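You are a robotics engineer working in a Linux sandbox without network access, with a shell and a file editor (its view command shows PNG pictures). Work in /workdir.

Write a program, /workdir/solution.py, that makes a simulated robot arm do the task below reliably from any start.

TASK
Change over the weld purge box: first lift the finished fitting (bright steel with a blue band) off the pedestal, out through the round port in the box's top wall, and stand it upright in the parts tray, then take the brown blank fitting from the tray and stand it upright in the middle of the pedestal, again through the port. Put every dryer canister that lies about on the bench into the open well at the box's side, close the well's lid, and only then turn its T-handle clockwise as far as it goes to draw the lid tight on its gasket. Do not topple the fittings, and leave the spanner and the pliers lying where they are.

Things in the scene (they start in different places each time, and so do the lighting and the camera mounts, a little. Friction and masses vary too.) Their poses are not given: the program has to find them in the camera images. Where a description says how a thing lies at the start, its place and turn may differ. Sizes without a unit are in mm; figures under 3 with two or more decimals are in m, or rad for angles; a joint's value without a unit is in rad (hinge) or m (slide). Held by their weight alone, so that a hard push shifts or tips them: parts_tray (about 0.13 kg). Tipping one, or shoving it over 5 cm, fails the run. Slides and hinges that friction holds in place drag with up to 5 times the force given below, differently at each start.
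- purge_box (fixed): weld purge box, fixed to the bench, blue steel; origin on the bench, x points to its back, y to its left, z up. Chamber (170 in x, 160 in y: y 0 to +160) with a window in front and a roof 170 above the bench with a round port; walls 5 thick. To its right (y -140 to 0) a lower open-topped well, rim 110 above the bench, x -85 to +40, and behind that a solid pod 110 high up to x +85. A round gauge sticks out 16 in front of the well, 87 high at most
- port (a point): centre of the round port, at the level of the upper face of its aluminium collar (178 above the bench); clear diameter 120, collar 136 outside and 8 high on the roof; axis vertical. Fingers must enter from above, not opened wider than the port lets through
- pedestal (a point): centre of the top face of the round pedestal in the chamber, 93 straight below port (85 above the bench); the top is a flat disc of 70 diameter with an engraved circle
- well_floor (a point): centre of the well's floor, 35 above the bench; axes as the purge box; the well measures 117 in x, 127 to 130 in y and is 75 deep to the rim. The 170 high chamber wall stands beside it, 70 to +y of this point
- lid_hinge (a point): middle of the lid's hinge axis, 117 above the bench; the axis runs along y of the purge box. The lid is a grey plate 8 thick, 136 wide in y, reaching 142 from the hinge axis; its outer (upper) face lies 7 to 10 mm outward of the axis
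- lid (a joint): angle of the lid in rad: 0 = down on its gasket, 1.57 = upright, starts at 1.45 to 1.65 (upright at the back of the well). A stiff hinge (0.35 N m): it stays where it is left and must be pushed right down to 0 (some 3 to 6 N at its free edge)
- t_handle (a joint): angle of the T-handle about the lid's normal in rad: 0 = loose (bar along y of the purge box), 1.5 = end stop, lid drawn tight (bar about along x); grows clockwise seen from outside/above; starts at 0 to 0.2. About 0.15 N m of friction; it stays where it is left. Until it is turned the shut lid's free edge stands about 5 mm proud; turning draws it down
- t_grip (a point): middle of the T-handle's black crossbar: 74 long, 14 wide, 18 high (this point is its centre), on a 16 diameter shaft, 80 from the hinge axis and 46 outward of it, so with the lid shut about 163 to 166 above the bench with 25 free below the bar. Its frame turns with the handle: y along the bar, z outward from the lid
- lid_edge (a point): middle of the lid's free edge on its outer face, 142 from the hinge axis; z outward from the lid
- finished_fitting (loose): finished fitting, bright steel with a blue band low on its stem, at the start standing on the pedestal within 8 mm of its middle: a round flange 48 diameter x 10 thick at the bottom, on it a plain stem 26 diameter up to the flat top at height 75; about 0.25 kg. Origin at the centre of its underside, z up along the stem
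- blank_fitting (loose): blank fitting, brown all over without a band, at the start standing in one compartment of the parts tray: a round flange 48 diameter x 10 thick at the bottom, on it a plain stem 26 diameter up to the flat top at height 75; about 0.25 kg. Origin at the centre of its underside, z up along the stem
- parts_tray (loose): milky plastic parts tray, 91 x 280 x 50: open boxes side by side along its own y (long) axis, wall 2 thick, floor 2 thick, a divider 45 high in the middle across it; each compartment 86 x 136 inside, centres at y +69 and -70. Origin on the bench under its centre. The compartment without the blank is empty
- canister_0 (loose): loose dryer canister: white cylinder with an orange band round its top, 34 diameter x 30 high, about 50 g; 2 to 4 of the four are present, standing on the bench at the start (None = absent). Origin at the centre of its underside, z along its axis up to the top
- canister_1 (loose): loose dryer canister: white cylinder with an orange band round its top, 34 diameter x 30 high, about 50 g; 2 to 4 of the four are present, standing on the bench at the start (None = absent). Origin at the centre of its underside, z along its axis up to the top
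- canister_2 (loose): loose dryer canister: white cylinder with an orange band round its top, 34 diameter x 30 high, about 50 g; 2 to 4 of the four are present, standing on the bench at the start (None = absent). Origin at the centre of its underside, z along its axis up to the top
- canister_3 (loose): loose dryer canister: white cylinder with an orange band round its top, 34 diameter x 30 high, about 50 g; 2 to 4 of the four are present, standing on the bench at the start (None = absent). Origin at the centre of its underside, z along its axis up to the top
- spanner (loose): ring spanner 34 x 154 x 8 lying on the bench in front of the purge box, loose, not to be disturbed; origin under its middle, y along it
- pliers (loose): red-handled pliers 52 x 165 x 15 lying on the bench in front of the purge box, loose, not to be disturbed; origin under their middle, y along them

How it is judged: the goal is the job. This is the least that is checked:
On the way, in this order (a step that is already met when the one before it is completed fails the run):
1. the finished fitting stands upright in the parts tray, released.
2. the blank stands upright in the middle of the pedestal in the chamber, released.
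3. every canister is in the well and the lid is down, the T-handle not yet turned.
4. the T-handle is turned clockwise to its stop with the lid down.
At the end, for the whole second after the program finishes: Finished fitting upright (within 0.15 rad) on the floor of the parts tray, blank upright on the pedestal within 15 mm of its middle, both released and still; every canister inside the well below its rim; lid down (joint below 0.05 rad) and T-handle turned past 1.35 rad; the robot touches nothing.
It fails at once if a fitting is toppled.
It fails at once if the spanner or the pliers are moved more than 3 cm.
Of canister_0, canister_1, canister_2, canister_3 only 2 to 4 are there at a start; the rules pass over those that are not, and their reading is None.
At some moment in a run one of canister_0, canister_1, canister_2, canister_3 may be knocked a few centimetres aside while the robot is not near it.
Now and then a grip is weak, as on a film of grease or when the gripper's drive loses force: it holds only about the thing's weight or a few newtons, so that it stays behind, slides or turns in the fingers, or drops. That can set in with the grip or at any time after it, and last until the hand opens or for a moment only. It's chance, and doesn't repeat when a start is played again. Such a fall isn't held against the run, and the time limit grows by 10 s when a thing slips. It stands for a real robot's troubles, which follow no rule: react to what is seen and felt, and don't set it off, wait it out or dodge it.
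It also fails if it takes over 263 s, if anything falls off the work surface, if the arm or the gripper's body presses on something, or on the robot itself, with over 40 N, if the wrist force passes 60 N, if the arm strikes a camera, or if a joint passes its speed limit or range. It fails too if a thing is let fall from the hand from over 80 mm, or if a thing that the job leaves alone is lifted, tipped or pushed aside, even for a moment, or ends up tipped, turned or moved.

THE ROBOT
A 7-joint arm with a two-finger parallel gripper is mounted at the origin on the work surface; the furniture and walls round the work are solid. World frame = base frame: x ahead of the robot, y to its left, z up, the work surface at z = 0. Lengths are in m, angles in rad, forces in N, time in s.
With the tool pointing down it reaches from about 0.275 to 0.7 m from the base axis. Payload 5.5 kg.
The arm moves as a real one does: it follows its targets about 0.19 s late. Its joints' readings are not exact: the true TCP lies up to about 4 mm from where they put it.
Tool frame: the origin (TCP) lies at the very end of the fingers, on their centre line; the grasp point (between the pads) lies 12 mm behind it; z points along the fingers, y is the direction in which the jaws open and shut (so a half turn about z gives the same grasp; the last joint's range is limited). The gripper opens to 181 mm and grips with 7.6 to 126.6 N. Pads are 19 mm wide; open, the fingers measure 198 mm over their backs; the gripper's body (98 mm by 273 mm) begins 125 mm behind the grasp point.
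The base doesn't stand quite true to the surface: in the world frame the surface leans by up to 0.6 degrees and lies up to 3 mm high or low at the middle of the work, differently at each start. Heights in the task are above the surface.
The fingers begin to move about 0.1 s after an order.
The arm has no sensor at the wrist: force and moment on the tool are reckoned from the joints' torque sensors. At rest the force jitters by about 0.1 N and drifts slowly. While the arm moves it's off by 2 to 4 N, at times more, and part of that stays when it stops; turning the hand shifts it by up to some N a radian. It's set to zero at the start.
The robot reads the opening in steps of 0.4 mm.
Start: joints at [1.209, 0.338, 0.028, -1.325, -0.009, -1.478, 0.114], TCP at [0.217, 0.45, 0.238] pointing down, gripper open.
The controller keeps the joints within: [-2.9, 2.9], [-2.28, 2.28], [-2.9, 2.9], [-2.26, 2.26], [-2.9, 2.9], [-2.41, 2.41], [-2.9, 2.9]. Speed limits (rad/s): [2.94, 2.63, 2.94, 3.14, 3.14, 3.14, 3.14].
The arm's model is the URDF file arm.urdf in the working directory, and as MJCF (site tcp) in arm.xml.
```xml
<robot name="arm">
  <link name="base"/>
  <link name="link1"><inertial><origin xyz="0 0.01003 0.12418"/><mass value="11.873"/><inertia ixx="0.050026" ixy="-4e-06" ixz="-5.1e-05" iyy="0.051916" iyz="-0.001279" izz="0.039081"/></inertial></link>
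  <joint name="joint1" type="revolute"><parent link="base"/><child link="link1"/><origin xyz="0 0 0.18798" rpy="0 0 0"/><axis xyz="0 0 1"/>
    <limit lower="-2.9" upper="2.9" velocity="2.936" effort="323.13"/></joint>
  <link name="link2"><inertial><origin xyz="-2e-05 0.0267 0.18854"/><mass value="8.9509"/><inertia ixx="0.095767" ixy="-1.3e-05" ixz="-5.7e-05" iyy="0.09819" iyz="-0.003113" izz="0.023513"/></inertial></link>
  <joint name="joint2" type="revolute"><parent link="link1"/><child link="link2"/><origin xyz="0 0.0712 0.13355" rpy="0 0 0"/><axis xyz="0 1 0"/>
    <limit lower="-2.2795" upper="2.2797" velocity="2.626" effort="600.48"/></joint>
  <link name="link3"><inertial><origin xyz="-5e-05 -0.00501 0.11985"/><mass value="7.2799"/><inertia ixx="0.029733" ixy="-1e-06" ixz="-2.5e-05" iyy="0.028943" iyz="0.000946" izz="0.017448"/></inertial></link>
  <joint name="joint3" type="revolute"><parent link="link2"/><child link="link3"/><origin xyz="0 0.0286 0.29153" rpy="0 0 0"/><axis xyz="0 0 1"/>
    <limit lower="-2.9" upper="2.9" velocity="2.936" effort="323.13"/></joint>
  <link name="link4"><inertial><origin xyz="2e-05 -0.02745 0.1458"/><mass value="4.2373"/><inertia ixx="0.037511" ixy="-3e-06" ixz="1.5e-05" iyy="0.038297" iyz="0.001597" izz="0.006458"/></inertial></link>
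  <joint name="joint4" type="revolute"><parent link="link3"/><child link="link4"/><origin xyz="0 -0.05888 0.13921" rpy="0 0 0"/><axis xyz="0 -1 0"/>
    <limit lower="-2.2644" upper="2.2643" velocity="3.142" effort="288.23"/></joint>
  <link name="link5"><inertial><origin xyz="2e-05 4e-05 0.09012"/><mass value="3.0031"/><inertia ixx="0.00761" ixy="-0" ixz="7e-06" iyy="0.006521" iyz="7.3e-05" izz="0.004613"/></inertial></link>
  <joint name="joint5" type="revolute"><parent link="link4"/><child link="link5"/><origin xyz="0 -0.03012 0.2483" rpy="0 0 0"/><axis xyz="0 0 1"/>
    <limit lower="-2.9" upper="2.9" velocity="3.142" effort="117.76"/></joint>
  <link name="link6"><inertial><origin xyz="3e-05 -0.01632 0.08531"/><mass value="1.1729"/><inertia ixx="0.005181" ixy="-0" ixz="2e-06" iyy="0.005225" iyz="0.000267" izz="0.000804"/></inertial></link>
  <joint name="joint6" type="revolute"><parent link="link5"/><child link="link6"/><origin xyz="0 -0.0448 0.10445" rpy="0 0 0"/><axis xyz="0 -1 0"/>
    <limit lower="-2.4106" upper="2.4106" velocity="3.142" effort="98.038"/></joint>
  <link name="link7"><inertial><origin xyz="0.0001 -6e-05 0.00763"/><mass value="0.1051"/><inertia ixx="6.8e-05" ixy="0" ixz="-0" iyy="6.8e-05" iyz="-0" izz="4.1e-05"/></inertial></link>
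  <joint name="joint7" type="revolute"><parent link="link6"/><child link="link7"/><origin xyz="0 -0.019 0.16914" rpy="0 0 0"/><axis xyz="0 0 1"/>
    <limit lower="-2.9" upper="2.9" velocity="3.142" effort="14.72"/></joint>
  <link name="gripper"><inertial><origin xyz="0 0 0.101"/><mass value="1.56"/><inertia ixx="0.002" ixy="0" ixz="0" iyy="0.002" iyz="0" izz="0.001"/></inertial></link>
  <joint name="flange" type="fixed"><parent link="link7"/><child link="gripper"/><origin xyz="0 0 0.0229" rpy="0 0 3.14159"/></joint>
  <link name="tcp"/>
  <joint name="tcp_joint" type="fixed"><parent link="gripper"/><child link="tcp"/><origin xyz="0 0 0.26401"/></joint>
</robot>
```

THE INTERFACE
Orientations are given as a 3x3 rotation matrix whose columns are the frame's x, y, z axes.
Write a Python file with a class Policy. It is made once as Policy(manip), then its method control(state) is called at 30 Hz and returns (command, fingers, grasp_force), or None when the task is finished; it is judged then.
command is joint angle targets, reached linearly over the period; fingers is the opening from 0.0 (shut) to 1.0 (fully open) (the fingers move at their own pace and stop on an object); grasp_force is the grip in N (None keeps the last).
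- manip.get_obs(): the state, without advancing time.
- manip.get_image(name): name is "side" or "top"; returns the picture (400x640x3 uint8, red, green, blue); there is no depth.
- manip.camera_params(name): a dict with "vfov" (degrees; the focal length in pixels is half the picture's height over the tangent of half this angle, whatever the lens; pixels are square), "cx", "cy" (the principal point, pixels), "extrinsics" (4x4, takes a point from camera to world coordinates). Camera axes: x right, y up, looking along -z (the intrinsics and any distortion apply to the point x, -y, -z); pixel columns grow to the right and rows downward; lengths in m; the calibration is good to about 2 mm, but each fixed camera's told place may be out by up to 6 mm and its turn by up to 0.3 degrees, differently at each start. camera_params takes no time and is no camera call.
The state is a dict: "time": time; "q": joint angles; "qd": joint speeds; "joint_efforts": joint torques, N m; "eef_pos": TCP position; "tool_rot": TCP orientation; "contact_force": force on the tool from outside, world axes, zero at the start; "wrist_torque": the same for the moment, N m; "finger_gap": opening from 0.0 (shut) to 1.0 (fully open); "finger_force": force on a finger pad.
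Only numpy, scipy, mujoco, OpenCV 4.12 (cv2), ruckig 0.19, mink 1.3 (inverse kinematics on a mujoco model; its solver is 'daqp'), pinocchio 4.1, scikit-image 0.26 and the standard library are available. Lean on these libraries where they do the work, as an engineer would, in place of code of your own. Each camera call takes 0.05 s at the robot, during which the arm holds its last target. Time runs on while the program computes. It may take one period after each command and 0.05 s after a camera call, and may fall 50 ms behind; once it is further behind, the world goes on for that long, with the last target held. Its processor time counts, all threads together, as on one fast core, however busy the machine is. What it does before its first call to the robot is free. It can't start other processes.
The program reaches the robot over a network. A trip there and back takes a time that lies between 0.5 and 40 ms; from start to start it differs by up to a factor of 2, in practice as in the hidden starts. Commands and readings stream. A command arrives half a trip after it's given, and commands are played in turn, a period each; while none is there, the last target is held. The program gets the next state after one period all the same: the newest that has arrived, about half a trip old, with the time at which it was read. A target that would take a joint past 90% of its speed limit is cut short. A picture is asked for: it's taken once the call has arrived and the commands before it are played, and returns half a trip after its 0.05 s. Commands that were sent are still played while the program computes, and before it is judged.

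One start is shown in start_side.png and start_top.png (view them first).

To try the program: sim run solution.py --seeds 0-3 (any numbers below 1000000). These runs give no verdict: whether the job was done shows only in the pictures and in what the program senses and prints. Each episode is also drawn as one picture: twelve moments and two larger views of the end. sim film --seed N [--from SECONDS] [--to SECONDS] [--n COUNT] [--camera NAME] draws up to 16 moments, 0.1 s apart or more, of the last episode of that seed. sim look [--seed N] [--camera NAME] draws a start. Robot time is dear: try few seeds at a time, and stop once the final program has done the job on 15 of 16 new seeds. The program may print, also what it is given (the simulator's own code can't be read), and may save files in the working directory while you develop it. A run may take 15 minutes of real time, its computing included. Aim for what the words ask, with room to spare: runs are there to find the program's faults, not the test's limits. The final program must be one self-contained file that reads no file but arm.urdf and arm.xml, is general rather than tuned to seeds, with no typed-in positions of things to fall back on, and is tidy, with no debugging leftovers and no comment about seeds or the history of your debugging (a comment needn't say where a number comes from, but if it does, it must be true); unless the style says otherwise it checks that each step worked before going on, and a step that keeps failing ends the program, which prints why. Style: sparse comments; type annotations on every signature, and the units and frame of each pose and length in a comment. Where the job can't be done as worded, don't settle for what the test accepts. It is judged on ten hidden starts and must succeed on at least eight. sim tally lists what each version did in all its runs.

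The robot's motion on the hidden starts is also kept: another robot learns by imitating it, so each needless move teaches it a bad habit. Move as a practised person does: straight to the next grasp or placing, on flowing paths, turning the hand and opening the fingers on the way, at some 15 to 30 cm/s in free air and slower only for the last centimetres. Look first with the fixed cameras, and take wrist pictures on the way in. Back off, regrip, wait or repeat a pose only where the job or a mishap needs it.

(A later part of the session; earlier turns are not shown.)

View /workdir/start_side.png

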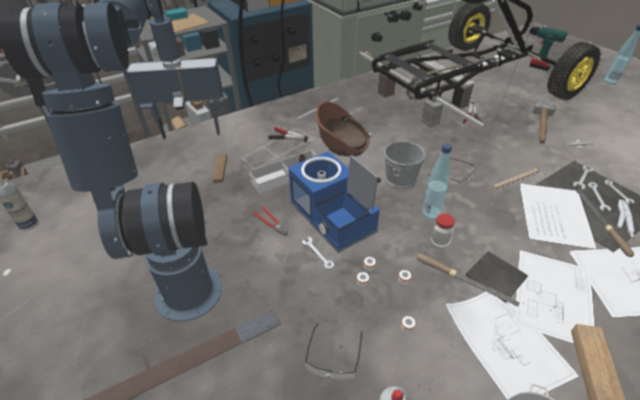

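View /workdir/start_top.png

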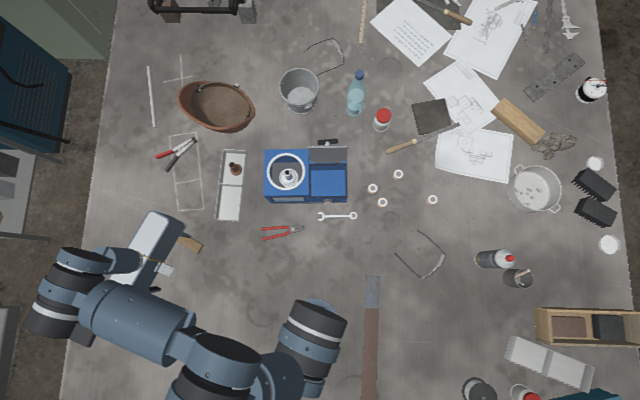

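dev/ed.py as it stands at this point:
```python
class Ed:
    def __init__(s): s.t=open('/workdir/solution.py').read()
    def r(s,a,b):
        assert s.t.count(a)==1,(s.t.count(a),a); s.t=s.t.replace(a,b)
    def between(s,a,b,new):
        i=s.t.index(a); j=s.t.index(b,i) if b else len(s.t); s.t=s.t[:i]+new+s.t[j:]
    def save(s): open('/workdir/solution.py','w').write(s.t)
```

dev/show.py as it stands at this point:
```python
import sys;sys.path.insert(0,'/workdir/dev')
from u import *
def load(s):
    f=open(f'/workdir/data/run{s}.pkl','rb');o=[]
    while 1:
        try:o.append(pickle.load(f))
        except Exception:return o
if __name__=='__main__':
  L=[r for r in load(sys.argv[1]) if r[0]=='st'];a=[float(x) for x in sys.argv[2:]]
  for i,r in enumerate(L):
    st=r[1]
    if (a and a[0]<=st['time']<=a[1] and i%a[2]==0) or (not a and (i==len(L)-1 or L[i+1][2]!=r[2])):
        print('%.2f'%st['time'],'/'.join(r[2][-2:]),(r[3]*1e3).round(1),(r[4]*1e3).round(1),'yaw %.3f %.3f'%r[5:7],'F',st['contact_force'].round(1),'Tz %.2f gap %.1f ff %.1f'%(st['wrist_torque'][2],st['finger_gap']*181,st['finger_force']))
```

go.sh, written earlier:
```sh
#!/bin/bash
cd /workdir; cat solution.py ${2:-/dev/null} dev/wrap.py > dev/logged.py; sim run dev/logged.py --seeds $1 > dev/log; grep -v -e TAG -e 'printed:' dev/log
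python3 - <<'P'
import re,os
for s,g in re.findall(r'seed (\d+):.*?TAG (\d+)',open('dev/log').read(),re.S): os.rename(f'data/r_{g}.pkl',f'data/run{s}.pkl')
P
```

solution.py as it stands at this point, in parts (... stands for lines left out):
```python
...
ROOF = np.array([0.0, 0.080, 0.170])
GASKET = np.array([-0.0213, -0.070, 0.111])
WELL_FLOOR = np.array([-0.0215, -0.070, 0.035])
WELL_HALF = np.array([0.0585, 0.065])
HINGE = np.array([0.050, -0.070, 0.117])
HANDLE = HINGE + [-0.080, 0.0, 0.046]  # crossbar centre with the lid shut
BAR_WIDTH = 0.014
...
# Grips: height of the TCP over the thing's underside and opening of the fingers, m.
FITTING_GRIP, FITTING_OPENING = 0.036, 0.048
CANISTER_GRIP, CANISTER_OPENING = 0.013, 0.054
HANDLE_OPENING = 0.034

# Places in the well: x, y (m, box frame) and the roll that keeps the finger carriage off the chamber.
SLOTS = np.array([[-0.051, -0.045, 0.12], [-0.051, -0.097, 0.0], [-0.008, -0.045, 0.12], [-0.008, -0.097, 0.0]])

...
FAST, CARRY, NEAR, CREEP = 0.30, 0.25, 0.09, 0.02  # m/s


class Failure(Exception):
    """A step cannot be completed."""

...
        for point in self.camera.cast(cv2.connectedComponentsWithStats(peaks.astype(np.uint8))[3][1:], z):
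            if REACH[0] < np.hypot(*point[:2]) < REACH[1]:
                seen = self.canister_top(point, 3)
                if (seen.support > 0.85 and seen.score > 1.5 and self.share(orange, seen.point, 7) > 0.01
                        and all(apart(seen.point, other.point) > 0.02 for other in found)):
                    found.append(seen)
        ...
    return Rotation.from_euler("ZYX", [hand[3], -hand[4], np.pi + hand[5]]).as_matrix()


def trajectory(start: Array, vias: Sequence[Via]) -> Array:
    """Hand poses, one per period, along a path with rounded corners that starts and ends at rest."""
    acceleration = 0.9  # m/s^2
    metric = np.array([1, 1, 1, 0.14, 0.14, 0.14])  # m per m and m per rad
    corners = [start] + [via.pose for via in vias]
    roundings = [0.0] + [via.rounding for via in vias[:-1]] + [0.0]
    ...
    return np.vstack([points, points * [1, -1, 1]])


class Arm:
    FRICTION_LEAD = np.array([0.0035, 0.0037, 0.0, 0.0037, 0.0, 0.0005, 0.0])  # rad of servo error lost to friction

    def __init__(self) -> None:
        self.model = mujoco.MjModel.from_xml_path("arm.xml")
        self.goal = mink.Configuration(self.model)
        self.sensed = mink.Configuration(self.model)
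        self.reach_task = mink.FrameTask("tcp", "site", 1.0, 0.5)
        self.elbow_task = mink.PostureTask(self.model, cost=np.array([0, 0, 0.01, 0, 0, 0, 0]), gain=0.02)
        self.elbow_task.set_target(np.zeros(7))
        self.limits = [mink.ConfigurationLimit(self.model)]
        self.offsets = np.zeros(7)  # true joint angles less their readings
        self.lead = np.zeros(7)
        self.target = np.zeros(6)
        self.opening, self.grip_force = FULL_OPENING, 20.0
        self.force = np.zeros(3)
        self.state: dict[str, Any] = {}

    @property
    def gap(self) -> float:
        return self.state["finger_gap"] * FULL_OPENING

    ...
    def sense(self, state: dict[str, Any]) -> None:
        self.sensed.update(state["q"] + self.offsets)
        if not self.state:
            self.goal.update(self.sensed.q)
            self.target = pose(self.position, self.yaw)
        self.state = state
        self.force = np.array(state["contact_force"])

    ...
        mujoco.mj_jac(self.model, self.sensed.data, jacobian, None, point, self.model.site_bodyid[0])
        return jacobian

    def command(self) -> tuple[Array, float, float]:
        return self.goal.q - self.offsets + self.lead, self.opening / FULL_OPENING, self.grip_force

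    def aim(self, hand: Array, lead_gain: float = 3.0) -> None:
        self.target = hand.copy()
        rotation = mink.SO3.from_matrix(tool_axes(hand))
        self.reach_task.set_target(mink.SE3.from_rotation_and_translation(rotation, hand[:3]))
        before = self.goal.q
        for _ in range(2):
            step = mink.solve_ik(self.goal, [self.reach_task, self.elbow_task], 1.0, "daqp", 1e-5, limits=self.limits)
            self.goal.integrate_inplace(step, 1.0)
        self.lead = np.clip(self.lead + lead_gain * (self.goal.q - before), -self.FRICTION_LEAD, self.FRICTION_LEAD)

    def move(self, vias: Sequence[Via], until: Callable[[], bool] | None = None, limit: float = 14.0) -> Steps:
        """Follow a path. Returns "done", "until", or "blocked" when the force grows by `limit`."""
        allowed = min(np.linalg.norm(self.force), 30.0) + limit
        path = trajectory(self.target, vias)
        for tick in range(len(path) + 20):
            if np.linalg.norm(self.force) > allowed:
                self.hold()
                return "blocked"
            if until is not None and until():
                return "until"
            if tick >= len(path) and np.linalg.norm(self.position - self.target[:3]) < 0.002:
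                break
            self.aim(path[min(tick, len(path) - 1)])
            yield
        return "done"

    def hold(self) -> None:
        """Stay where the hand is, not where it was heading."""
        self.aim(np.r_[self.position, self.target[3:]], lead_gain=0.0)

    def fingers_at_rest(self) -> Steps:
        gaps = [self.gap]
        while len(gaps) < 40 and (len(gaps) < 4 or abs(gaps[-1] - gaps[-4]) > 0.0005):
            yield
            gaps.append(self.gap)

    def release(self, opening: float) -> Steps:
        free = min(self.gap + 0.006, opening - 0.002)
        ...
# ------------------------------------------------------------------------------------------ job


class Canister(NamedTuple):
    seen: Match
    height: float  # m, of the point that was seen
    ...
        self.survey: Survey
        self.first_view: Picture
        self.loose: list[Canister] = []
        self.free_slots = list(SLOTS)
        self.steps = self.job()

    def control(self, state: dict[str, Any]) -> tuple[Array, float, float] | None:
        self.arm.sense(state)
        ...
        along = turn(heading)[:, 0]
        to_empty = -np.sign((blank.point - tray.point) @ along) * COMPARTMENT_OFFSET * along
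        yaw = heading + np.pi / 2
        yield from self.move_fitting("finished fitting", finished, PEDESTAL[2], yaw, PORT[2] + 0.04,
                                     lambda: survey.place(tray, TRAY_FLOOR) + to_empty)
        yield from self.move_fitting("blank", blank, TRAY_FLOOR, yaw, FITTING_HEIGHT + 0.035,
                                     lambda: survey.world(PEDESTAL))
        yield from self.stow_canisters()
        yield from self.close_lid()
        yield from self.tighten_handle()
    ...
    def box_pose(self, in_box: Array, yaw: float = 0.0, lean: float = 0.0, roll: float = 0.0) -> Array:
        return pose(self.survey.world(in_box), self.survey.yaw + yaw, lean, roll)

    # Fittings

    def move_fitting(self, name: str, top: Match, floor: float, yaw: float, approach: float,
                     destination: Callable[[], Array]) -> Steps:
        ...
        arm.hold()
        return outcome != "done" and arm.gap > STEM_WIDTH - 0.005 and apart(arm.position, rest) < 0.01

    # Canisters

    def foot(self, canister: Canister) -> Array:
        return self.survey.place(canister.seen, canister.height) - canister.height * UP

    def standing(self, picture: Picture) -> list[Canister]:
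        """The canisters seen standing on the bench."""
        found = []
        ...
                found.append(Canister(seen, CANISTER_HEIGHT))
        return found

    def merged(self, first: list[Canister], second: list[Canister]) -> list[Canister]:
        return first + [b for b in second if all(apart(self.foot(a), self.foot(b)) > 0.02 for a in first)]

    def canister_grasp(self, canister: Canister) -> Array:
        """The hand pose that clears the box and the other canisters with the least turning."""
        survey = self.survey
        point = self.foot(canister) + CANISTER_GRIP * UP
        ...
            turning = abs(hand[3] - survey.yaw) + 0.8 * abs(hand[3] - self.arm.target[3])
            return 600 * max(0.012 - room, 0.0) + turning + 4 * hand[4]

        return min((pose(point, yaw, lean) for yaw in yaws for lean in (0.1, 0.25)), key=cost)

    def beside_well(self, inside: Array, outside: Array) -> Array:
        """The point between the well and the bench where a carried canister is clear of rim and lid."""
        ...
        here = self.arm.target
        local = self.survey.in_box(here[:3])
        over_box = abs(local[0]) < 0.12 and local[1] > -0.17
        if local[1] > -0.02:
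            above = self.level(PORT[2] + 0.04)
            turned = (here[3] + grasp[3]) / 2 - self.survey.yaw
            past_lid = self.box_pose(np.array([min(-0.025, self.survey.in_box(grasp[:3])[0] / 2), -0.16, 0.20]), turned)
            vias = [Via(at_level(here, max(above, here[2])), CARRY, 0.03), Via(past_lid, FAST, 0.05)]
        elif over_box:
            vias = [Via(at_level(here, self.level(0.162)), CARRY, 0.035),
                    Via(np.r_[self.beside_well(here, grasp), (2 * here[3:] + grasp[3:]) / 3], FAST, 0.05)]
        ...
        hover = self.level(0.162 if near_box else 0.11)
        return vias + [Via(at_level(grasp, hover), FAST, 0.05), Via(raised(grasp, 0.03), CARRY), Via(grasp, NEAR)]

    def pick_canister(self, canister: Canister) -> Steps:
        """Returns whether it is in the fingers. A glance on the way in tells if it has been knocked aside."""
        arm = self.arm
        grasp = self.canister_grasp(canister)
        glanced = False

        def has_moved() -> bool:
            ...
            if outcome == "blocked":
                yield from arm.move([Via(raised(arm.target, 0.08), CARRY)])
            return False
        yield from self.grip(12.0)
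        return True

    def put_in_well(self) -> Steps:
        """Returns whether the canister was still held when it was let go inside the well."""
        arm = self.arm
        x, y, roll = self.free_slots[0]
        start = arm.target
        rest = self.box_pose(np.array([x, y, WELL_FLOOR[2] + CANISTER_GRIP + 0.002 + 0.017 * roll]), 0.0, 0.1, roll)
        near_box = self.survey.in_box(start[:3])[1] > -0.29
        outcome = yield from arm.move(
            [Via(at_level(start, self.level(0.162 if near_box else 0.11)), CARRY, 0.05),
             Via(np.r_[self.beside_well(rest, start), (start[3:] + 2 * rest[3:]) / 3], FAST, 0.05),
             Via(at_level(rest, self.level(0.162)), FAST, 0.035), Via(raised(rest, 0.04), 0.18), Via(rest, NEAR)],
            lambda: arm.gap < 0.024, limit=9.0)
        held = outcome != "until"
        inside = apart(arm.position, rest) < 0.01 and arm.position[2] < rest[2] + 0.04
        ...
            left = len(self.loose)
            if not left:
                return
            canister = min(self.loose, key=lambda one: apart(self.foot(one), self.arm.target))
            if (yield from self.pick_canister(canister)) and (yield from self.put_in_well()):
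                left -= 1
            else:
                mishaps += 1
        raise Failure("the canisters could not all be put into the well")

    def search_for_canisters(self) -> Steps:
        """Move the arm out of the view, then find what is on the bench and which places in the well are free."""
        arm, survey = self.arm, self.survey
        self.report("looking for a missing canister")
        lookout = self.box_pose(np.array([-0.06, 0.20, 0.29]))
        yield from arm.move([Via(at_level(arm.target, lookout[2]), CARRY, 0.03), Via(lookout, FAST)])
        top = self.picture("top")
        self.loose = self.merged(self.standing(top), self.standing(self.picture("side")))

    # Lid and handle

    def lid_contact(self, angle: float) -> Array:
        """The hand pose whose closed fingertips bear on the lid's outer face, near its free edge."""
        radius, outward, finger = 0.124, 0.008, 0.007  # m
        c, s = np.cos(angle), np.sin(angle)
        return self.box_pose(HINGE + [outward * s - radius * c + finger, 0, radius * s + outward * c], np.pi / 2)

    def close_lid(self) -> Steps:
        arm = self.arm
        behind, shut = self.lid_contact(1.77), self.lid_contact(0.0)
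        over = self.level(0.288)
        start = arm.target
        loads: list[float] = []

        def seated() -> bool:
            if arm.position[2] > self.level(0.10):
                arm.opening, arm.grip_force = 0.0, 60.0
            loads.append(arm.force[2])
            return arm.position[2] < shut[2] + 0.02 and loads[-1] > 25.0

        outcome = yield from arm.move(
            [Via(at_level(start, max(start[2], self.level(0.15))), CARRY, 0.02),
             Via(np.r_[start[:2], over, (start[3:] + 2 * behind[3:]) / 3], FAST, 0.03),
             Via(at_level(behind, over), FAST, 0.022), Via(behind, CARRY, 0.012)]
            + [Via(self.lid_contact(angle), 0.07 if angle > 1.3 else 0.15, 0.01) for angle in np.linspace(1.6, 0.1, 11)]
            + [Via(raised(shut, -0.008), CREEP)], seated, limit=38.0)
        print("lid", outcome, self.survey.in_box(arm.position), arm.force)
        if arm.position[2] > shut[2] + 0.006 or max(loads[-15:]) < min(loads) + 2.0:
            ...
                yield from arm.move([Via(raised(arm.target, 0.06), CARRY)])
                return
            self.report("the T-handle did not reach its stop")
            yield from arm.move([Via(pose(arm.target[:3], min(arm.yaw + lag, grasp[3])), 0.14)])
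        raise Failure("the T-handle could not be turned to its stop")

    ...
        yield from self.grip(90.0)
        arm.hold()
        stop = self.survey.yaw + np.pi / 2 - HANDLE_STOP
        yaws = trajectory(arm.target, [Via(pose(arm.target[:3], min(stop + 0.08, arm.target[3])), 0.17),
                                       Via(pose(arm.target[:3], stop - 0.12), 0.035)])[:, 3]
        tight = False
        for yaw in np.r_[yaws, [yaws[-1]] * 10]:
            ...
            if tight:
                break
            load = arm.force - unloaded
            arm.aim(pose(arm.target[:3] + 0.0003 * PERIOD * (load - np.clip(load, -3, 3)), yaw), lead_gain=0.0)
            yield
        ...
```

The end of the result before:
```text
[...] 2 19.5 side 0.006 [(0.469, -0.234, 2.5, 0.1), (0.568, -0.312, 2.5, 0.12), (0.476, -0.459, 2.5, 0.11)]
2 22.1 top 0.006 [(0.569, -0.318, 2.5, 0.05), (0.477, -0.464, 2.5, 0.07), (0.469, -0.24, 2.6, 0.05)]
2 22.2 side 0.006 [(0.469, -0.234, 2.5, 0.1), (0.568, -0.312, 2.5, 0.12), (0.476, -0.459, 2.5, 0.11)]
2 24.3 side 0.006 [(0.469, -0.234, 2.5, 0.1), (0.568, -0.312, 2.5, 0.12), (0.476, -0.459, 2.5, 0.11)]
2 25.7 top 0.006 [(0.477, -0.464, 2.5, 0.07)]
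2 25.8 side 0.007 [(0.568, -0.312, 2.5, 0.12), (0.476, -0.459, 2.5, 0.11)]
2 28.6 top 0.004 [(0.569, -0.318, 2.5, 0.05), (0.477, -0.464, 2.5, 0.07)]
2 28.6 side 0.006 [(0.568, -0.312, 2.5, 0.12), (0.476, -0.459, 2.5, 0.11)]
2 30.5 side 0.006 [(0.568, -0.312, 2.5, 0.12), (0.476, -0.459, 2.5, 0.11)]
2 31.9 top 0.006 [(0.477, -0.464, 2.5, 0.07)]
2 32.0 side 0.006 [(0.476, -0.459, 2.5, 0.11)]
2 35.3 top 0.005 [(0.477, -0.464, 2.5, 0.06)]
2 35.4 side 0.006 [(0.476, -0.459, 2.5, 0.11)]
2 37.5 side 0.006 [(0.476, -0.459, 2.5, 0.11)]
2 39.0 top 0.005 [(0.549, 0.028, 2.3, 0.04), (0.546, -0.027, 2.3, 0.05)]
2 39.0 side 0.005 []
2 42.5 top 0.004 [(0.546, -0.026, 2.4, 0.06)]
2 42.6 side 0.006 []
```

```bash
cd /workdir/dev; python3 - <<'E'
from ed import Ed
e=Ed()
e.r("seen.support > 0.85 and seen.score > 1.5 and","seen.support > 0.9 and seen.score > 1.9 and")
e.r("0.14, 0.14, 0.14]","0.18, 0.18, 0.18]")
e.r("min(arm.yaw + lag, grasp[3])), 0.14)","min(arm.yaw + lag, grasp[3])), 0.18)")
e.r("arm.target[3])), 0.17)","arm.target[3])), 0.22)")
e.r("stop - 0.12), 0.035)","stop - 0.12), 0.045)")
e.r('''def trajectory(''','''def reachable_axes(hand: Array) -> Array:
    """The tool's axes, tipped outwards just as far as keeps the elbow bent at long reach."""
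    shoulder, wrist_length, longest, easing = 0.3215, 0.456, 0.755, 0.008  # m
    axes = tool_axes(hand)
    outward = hand[:3] * [1, 1, 0] / np.hypot(*hand[:2])
    wrist = hand[:3] - wrist_length * axes[:, 2] - shoulder * UP
    span = np.linalg.norm(wrist)
    tilt = easing * np.logaddexp(0, (span - longest) / easing) * span / (wrist @ outward) / wrist_length
    return cv2.Rodrigues(tilt * np.cross(outward, UP))[0] @ axes


def trajectory(''')
e.between("class Arm:","    @property",'''class Arm:
    FRICTION = np.array([0.0035, 0.0035, 0.0, 0.0037, 0.0, 0.001, 0.0])  # rad of servo error that friction costs

    def __init__(self) -> None:
        self.model = mujoco.MjModel.from_xml_path("arm.xml")
        self.model.jnt_range[3, 1] = -0.3  # the elbow never straightens
        self.goal = mink.Configuration(self.model)
        self.sensed = mink.Configuration(self.model)
        self.reach_task = mink.FrameTask("tcp", "site", 1.0, 0.5)
        self.elbow_task = mink.PostureTask(self.model, cost=np.array([0, 0, 0.03, 0, 0, 0, 0]), gain=0.02)
        self.elbow_task.set_target(np.zeros(7))
        self.limits = [mink.ConfigurationLimit(self.model)]
        self.offsets = np.zeros(7)  # true joint angles less their readings
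        self.last_goal, self.drag, self.absorbed = np.zeros((3, 7))
        self.target = np.zeros(6)
        self.opening, self.grip_force = FULL_OPENING, 20.0
        self.force = np.zeros(3)
        self.state: dict[str, Any] = {}

''')
e.r('''            self.goal.update(self.sensed.q)
''','''            self.goal.update(self.sensed.q)
            self.last_goal = self.sensed.q
''')
e.between("    def command(","    def fingers_at_rest",'''    def command(self) -> tuple[Array, float, float]:
        """This period's command, led by as much of the joints' friction as their servos have not yet absorbed."""
        goal = self.goal.q - self.offsets
        step, self.last_goal = goal - self.last_goal, goal
        self.drag = np.clip(self.drag + 3 * step, -self.FRICTION, self.FRICTION)
        self.absorbed += 3.5 * PERIOD * (self.drag - self.absorbed) / (1 + (step / PERIOD / 0.05) ** 2)
        return goal + self.drag - self.absorbed, self.opening / FULL_OPENING, self.grip_force

    def aim(self, hand: Array) -> None:
        self.target = hand.copy()
        rotation = mink.SO3.from_matrix(reachable_axes(hand))
        self.reach_task.set_target(mink.SE3.from_rotation_and_translation(rotation, hand[:3]))
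        for _ in range(2):
            step = mink.solve_ik(self.goal, [self.reach_task, self.elbow_task], 1.0, "daqp", 1e-5, limits=self.limits)
            self.goal.integrate_inplace(step, 1.0)

    def move(self, vias: Sequence[Via], until: Callable[[], bool] | None = None, bump: float = 14.0) -> Steps:
        """Follow a path. Returns "done", "until", or "blocked" when the force jumps by `bump`."""
        path = trajectory(self.target, vias)
        forces = []
        for tick in range(len(path) + 15):
            if until is not None and until():
                return "until"
            if tick > 9:  # by now the arm has left whatever it was resting on
                forces.append(self.force)
                if np.linalg.norm(self.force - np.median(forces[-20:], axis=0)) > bump:
                    self.hold()
                    return "blocked"
            if tick >= len(path) + 3 and np.linalg.norm(self.position - self.target[:3]) < 0.002:
                break
            self.aim(path[min(tick, len(path) - 1)])
            yield
        return "done"

    def hold(self) -> None:
        """Stay where the hand is, not where it was heading."""
        self.aim(np.r_[self.position, self.target[3:]])

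''')
e.t=e.t.replace(", lead_gain=0.0","")
e.r('''class Canister(NamedTuple):''','''class Fitting(NamedTuple):
    name: str
    fit: Callable[[Picture, Array, int], Match]
    top: Match
    floor: float  # m, height of what it stands on


class Canister(NamedTuple):''')
e.between("        yield from self.move_fitting(\"finished","        yield from self.stow_canisters",'''        yield from self.move_fitting(Fitting("finished fitting", Picture.finished_top, finished, PEDESTAL[2]),
                                     yaw, PORT[2] + 0.045, lambda: survey.place(tray, TRAY_FLOOR) + to_empty)
        yield from self.move_fitting(Fitting("blank", Picture.blank_top, blank, TRAY_FLOOR),
                                     yaw, FITTING_HEIGHT + 0.04, lambda: survey.world(PEDESTAL))
''')
e.r('''        self.free_slots = list(SLOTS)
''','''        self.free_slots = list(SLOTS)
        self.well_speed = NEAR
''')
e.between("    # Fittings\n","    # Canisters\n",'''    def look_from(self, in_box: Array, yaw: float) -> Steps:
        """After a mishap: take the arm out of the top camera's way and return its picture."""
        lookout = pose(self.survey.world(in_box), yaw)
        yield from self.arm.move([Via(at_level(self.arm.target, lookout[2]), CARRY, 0.02), Via(lookout, FAST)])
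        return self.picture("top")

    # Fittings

    def move_fitting(self, fitting: Fitting, yaw: float, approach: float, destination: Callable[[], Array]) -> Steps:
        """Come in at height `approach`, take the fitting and stand it at its destination."""
        arm = self.arm
        for _ in range(TRIES):
            foot = self.survey.place(fitting.top, fitting.floor + FITTING_HEIGHT) - FITTING_HEIGHT * UP
            if apart(foot, destination()) < 0.008:
                return
            grasp = pose(foot + FITTING_GRIP * UP, yaw)
            above = self.level(approach)
            arm.opening = FITTING_OPENING
            vias = [Via(raised(grasp, 0.03), 0.18), Via(grasp, NEAR)]
            if apart(arm.target, grasp) > 0.01:
                lift = [Via(at_level(arm.target, above), CARRY, 0.03)] if arm.target[2] < above - 0.01 else []
                vias = lift + [Via(at_level(grasp, above), FAST, 0.03)] + vias
            stayed_behind = False
            if (yield from arm.move(vias)) == "done":
                yield from self.grip(25.0)
                if abs(arm.gap - STEM_WIDTH) < 0.004:
                    if (yield from self.carry_fitting(destination(), yaw)):
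                        yield from arm.release(FITTING_OPENING)
                        return
                    stayed_behind = np.linalg.norm(arm.position - grasp[:3]) < 0.065
            self.report(f"the {fitting.name} " + ("stayed behind" if stayed_behind else "is not in the fingers"))
            yield from arm.release(FITTING_OPENING)
            if not stayed_behind:
                fitting = yield from self.find_fitting(fitting)
                approach = OVER_LID
        raise Failure(f"the {fitting.name} could not be moved")

    def carry_fitting(self, destination: Array, yaw: float) -> Steps:
        """Returns whether the fitting was still in the fingers when it was set down at `destination`."""
        arm = self.arm
        rest = pose(destination + FITTING_GRIP * UP, yaw)
        above = self.level(PORT[2] + FITTING_HEIGHT + 0.008)  # clears the collar even if the stem has slid down
        loads: list[float] = []

        def held() -> bool:
            return arm.gap > STEM_WIDTH - 0.005

        def within(rise: float) -> bool:
            return apart(arm.position, rest) < 0.012 and arm.position[2] < rest[2] + rise

        def lost_or_landed() -> bool:
            loads.append(arm.force[2])
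            if within(0.065):
                arm.grip_force = 10.0  # the stem then slides on landing instead of jarring the arm
            return not held() or (within(0.04) and loads[-1] > np.median(loads[-10:]) + 6.0)

        yield from arm.move(
            [Via(raised(arm.target, 0.008), NEAR), Via(at_level(arm.target, above), CARRY, 0.045),
             Via(at_level(rest, above), CARRY, 0.045), Via(raised(rest, 0.03), CARRY),
             Via(raised(rest, 0.005), NEAR), Via(raised(rest, -0.008), CREEP)], lost_or_landed)
        if held():
            arm.hold()
            if not within(0.045):
                raise Failure("a fitting is blocked on its way")
        return held()

    def find_fitting(self, fitting: Fitting) -> Steps:
        """Look for a fitting that stands near the place where the hand lost it."""
        survey = self.survey
        near = self.arm.position
        top = yield from self.look_from(np.array([-0.10, -0.28, OVER_LID]), self.arm.target[3])
        for floor in (PEDESTAL[2], TRAY_FLOOR, ROOF[2]):
            seen = fitting.fit(top, survey.at_height(near, floor + FITTING_HEIGHT), 18)
            offset = np.abs(survey.in_box(seen.point) - PEDESTAL)[:2]
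            beneath = PEDESTAL[2] if np.hypot(*offset) < 0.05 else ROOF[2] if offset.max() < 0.085 else TRAY_FLOOR
            if beneath == floor and seen.support > 0.85 and seen.score > 1.6:
                return fitting._replace(top=seen, floor=floor)
        raise Failure(f"the {fitting.name} is not seen standing anywhere")

''')
e.r("def canister_grasp(self, canister: Canister) -> Array:","def canister_grasp(self, canister: Canister) -> tuple[float, Array]:")
e.r("with the least turning.\"\"\"","with the least turning, after its cost.\"\"\"")
e.r("        return min((pose(point, yaw, lean) for yaw in yaws for lean in (0.1, 0.25)), key=cost)\n","""        best = min((pose(point, yaw, lean) for yaw in yaws for lean in (LEAN, LEAN + 0.15)), key=cost)
        return cost(best), best
""")
e.r("HANDLE_OPENING = 0.034\n","HANDLE_OPENING = 0.034\nLEAN = 0.1  # rad: with a canister in hand, keeps the gripper's body off the open lid\n\n# Heights of the TCP when it crosses the well's rim with a canister, and the open lid: m.\nOVER_RIM, OVER_LID = 0.162, 0.288\n")
e.between("        if local[1] > -0.02:","        elif over_box",'''        if over_box and local[1] > -0.02:
            before_lid = self.box_pose(np.array([-0.04, -0.03, PORT[2] + 0.035]))
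            before_lid[3:] = (3 * here[3:] + grasp[3:]) / 4
            vias = [Via(at_level(here, max(before_lid[2], here[2])), CARRY, 0.03), Via(before_lid, FAST, 0.07),
                    Via(np.r_[self.beside_well(before_lid, grasp), (here[3:] + 2 * grasp[3:]) / 3], FAST, 0.05)]
''')
e.between("    def pick_canister","        glanced = False",'''    def pick_canister(self, grasp: Array) -> Steps:
        """Returns whether it is in the fingers. A glance on the way in tells if it has been knocked aside."""
        arm = self.arm
''')
e.r('''        yield from self.grip(12.0)
        return True
''','''        yield from self.grip(12.0)
        if arm.gap > CANISTER_HELD:
            return True
        self.report("missed a canister")
        yield from arm.release(CANISTER_OPENING)
        yield from arm.move([Via(raised(arm.target, 0.08), CARRY)])
        return False
''')
e.r("lambda: arm.gap < 0.024, limit=9.0","lambda: arm.gap < CANISTER_HELD, bump=11.0")
e.r("HANDLE_OPENING = 0.034\n","HANDLE_OPENING = 0.034\nCANISTER_HELD = 0.024  # least gap with a canister in the fingers\n")
e.r("CANISTER_GRIP + 0.002 + 0.017 * roll]), 0.0, 0.1, roll)","CANISTER_GRIP + 0.002 + 0.025 * roll]), 0.0, LEAN, roll)")
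e.r("Via(rest, NEAR)],","Via(rest, self.well_speed)],")
e.r('''            canister = min(self.loose, key=lambda one: apart(self.foot(one), self.arm.target))
            if (yield from self.pick_canister(canister))''','''            _, grasp = min(map(self.canister_grasp, self.loose), key=lambda way: way[0] + apart(way[1], self.arm.target))
            if (yield from self.pick_canister(grasp))''')
e.between("    def search_for_canisters","    # Lid and handle",'''    def search_for_canisters(self) -> Steps:
        """With the arm out of the view, find what is on the bench and which places in the well are free."""
        survey = self.survey
        self.report("looking for a missing canister")
        top = yield from self.look_from(np.array([-0.06, 0.20, OVER_LID]), survey.yaw)
        self.loose = self.merged(self.standing(top), self.standing(self.picture("side")))
        self.loose = self.merged(self.loose, self.fallen(top))
        covered = top.blue < 1.3 * top.red
        crowding = [top.share(covered, survey.world(np.array([x, y, WELL_FLOOR[2] + CANISTER_HEIGHT])), 4)
                    for x, y, _ in self.free_slots]
        self.free_slots = [self.free_slots[i] for i in np.argsort(crowding)]
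        self.well_speed = 2 * CREEP

    def fallen(self, top: Picture) -> list[Canister]:
        """White and orange patches of a canister's size that were not on the bench at the start."""
        white, band = top.white(), top.red > 1.7 * top.blue
        change = top.red - self.first_view.red
        changed = np.abs(change - np.median(change)) > 25
        rows, columns = np.nonzero(band)
        height = 0.022
        band_points = top.camera.cast(np.c_[columns, rows], self.level(height))
        found = []
        for centre, length, width, _ in top.blobs(white | band, self.level(height)):
            seen = Match(top.camera, top.camera.project(centre), centre, 0.0, 0.0)
            if (width > 0.016 and length < 0.05 and top.share(changed, centre, 4) > 0.3
                    and self.on_bench(seen) and self.survey.in_box(centre)[1] < 0.05):
                stripe = band_points[np.linalg.norm(band_points - centre, axis=1) < 0.025] - centre
                heading = float(np.arctan2(*stripe.mean(axis=0)[1::-1])) if len(stripe) > 5 else None
                found.append(Canister(seen, height, heading))
        return found

''')
e.between("    def standing(self","    def merged",'''    def on_bench(self, seen: Match) -> bool:
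        at_rim = self.survey.in_box(self.survey.place(seen, GASKET[2]))
        return bool(abs(at_rim[0]) > 0.085 or not -0.14 < at_rim[1] < 0.16)

    def standing(self, picture: Picture) -> list[Canister]:
        tops = picture.standing_canisters(self.level(CANISTER_HEIGHT))
        return [Canister(seen, CANISTER_HEIGHT) for seen in tops if self.on_bench(seen)]

''')
e.r("WELL_HALF = np.array([0.0585, 0.065])\n","")
i=e.t.index("class Failure");e.t=e.t[:i]+e.t[i:].replace("0.162","OVER_RIM").replace("0.288","OVER_LID")
e.r("self.lid_contact(1.77)","self.lid_contact(1.80)")
e.r("seated, limit=38.0","seated, bump=35.0")
e.save()
E
cd ..; dev/go.sh 1-2; python3 dev/show.py 1
```

```text
seed 1: ran (47.2 s, 0.07 s of it while the program computed)
  peaks (forces smoothed over 0.04 s; joint_speed as a share of its limit): {'wrist_N': 17.58, 'joint_speed': 0.43}
    lid done [-0.06617749 -0.07024071  0.11881232] [ 1.54150282  3.91852282 17.03681625]
    handle [-0.03225952 -0.06948636  0.15736391] [-5.83635133 11.07121064 -0.19950481] 0.022671643814998796
    Changeover complete.
seed 2: ran (42.82 s, 0.07 s of it while the program computed)
  peaks (forces smoothed over 0.04 s; joint_speed as a share of its limit): {'wrist_N': 17.25, 'joint_speed': 0.41}
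    lid done [-0.06659669 -0.07127652  0.12170648] [-6.35526846  2.58077032  9.19572485]
    handle [-0.03117115 -0.06884346  0.15759639] [-2.95693566  8.98381138 -5.95494968] -0.0019441221362227618
    Changeover complete.
seed 1 drawn, picture: /workdir/pics/film_22_1.png
seed 2 drawn, picture: /workdir/pics/film_22_2.png
2 run
2.60 move_fitting/move [ -2.7  78.2 122.6] [ -1.3  79.4 121. ] yaw 1.472 1.473 F [ 1.5  3.2 -1.3] Tz -0.06 gap 48.2 ff 0.0
2.67 move_fitting/grip [ -2.4  78.3 121. ] [ -1.3  79.4 121. ] yaw 1.472 1.473 F [ 1.5  3.  -0.8] Tz -0.05 gap 48.2 ff 0.0
2.97 grip/fingers_at_rest [ -1.4  78.8 120.6] [ -1.3  79.2 120.9] yaw 1.472 1.473 F [1.5 2.5 3.3] Tz 0.01 gap 25.4 ff 25.0
6.07 carry_fitting/move [-13.3 298.1  37.9] [-13.5 298.1  33. ] yaw 1.473 1.473 F [ 1.5  2.6 -1.9] Tz -0.06 gap 25.8 ff 10.0
6.27 move_fitting/release [-12.9 298.5  36.7] [-13.  298.2  37.5] yaw 1.473 1.473 F [1.3 3.4 1.2] Tz 0.01 gap 30.3 ff 0.0
8.03 move_fitting/move [112.1 281.7  38.6] [113.8 282.9  38. ] yaw 1.472 1.473 F [2.7 1.8 0.3] Tz -0.17 gap 48.2 ff 0.0
8.10 move_fitting/grip [112.6 281.7  37.6] [113.8 282.9  38. ] yaw 1.472 1.473 F [2.5 2.1 0.8] Tz -0.15 gap 48.2 ff 0.0
8.40 grip/fingers_at_rest [114.1 282.7  38.1] [114.1 283.4  38.6] yaw 1.472 1.473 F [3.1 1.8 4.3] Tz -0.13 gap 25.4 ff 24.9
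11.50 carry_fitting/move [ -0.7  80.1 121.7] [ -0.1  80.  117.4] yaw 1.475 1.473 F [ 2.8  1.9 -2.5] Tz -0.18 gap 25.8 ff 10.0
11.70 move_fitting/release [ -0.3  80.2 120.2] [ -0.6  80.1 121.1] yaw 1.475 1.473 F [3.  1.9 1. ] Tz -0.15 gap 30.3 ff 0.0
14.94 pick_canister/move [  45.  -264.6   12.3] [  46.9 -265.1   13. ] yaw 0.523 0.524 F [-3.1  0.4 -0.4] Tz 0.12 gap 53.9 ff 0.0
15.01 pick_canister/grip [  45.7 -264.9   12.4] [  46.9 -265.1   13. ] yaw 0.523 0.524 F [-2.7 -0.4 -0.2] Tz 0.04 gap 53.9 ff 0.0
15.31 grip/fingers_at_rest [  45.9 -265.2   12.4] [  46.6 -265.2   13.1] yaw 0.523 0.523 F [-3.1 -0.4  0.9] Tz 0.05 gap 33.0 ff 12.0
17.98 put_in_well/move [-52.7 -46.2  53.2] [-51. -45.  53.] yaw -0.002 0.000 F [-5.8 -0.2 -1.6] Tz -0.08 gap 33.0 ff 12.0
18.01 stow_canisters/put_in_well [-52.5 -46.1  52.9] [-51. -45.  53.] yaw -0.002 0.000 F [-5.8 -0.2 -1.4] Tz -0.09 gap 33.0 ff 12.0
20.77 pick_canister/move [   0.6 -378.    15.2] [   1.9 -378.6   13. ] yaw -0.001 0.000 F [-6.3 -1.2  0.1] Tz -0.17 gap 53.9 ff 0.0
20.84 pick_canister/grip [   0.8 -377.9   13.3] [   1.9 -378.6   13. ] yaw -0.001 0.000 F [-5.7 -1.2 -0.2] Tz -0.19 gap 53.9 ff 0.0
21.14 grip/fingers_at_rest [   2.7 -377.2   10.9] [   2.9 -377.4   11. ] yaw 0.000 0.001 F [-6.1 -0.6  3.3] Tz -0.17 gap 33.0 ff 12.0
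23.68 put_in_well/move [-52.5 -97.3  51.2] [-51. -97.  50.] yaw 0.000 0.000 F [-5.   0.1 -1.5] Tz -0.06 gap 33.0 ff 12.0
23.71 stow_canisters/put_in_well [-52.5 -97.2  50.4] [-51. -97.  50.] yaw 0.000 0.000 F [-4.5  0.1 -1.3] Tz -0.06 gap 33.0 ff 12.0
26.54 pick_canister/move [-222.3 -402.2   14.4] [-221.6 -403.9   13. ] yaw 0.002 0.000 F [-5.  -1.  -1.6] Tz -0.16 gap 53.9 ff 0.0
26.61 pick_canister/grip [-222.2 -402.6   13.1] [-221.6 -403.9   13. ] yaw 0.001 0.000 F [-5.  -0.5 -0.9] Tz -0.12 gap 53.9 ff 0.0
26.91 grip/fingers_at_rest [-221.4 -403.5   12.8] [-221.4 -403.8   12.9] yaw 0.001 -0.000 F [-5.7 -0.6  3. ] Tz -0.13 gap 33.0 ff 12.0
29.91 put_in_well/move [-10.  -45.5  52.5] [ -8. -45.  53.] yaw -0.001 0.000 F [-5.2 -1.  -2.3] Tz -0.14 gap 33.0 ff 12.0
29.94 stow_canisters/put_in_well [ -9.7 -45.5  52.4] [ -8. -45.  53.] yaw -0.001 0.000 F [-5.5 -0.8 -1.8] Tz -0.13 gap 33.0 ff 12.0
33.22 pick_canister/move [ -90.2 -512.8   12.8] [ -88.2 -513.5   13. ] yaw 0.001 0.000 F [-5.9 -0.3 -0.1] Tz -0.12 gap 53.9 ff 0.0
33.28 pick_canister/grip [ -89.6 -513.1   12.5] [ -88.2 -513.5   13. ] yaw 0.001 0.000 F [-5.7 -0.2  0.3] Tz -0.12 gap 53.9 ff 0.0
33.58 grip/fingers_at_rest [ -88.8 -513.6   12.6] [ -88.3 -513.8   13.1] yaw 0.000 -0.000 F [-6.3 -0.5  0.2] Tz -0.13 gap 33.0 ff 12.0
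36.52 put_in_well/move [ -8.8 -96.8  53. ] [ -8. -97.  50.] yaw -0.001 0.000 F [-5.3 -0.9 -2.6] Tz -0.15 gap 33.0 ff 12.0
36.55 stow_canisters/put_in_well [ -9.1 -96.8  51.4] [ -8. -97.  50.] yaw -0.000 0.000 F [-5.  -0.4 -2.7] Tz -0.11 gap 33.0 ff 12.0
41.32 close_lid/move [-66.1 -70.2 119.2] [-67. -70. 117.] yaw 1.572 1.571 F [ 1.8  4.1 16.1] Tz -0.16 gap 0.4 ff 7.6
42.55 tighten_handle/move [-30.9 -70.7 161.4] [-30. -70. 159.] yaw 1.472 1.471 F [ 1.8  3.1 -1.1] Tz -0.10 gap 34.1 ff 0.0
42.62 turn_handle/grip [-30.7 -70.3 160.2] [-30. -70. 159.] yaw 1.471 1.471 F [ 1.5  3.4 -0.6] Tz -0.05 gap 34.1 ff 0.0
42.92 grip/fingers_at_rest [-30.2 -70.1 159.1] [-29.9 -70.  159.1] yaw 1.471 1.471 F [-2.2  2.7  3.1] Tz 0.01 gap 13.7 ff 89.9
44.88 tighten_handle/turn_handle [-32.2 -69.6 157.4] [-32.3 -69.8 159.4] yaw 0.031 -0.027 F [-5.5  9.7 -0.3] Tz 1.01 gap 13.7 ff 90.9
45.08 tighten_handle/release [-32.6 -69.5 157.1] [-32.3 -69.8 159.4] yaw 0.003 0.023 F [-5.8  0.3 -0.7] Tz -0.15 gap 18.2 ff 0.0
45.85 tighten_handle/move [-31.  -70.7 218.3] [-32.7 -70.1 219.4] yaw 0.019 0.023 F [-4.9 -1.   0.5] Tz -0.16 gap 34.1 ff 0.0
45.88  [-31.3 -70.8 218.8] [-32.7 -70.1 219.4] yaw 0.019 0.023 F [-5.2 -0.8  0.1] Tz -0.14 gap 34.1 ff 0.0
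```

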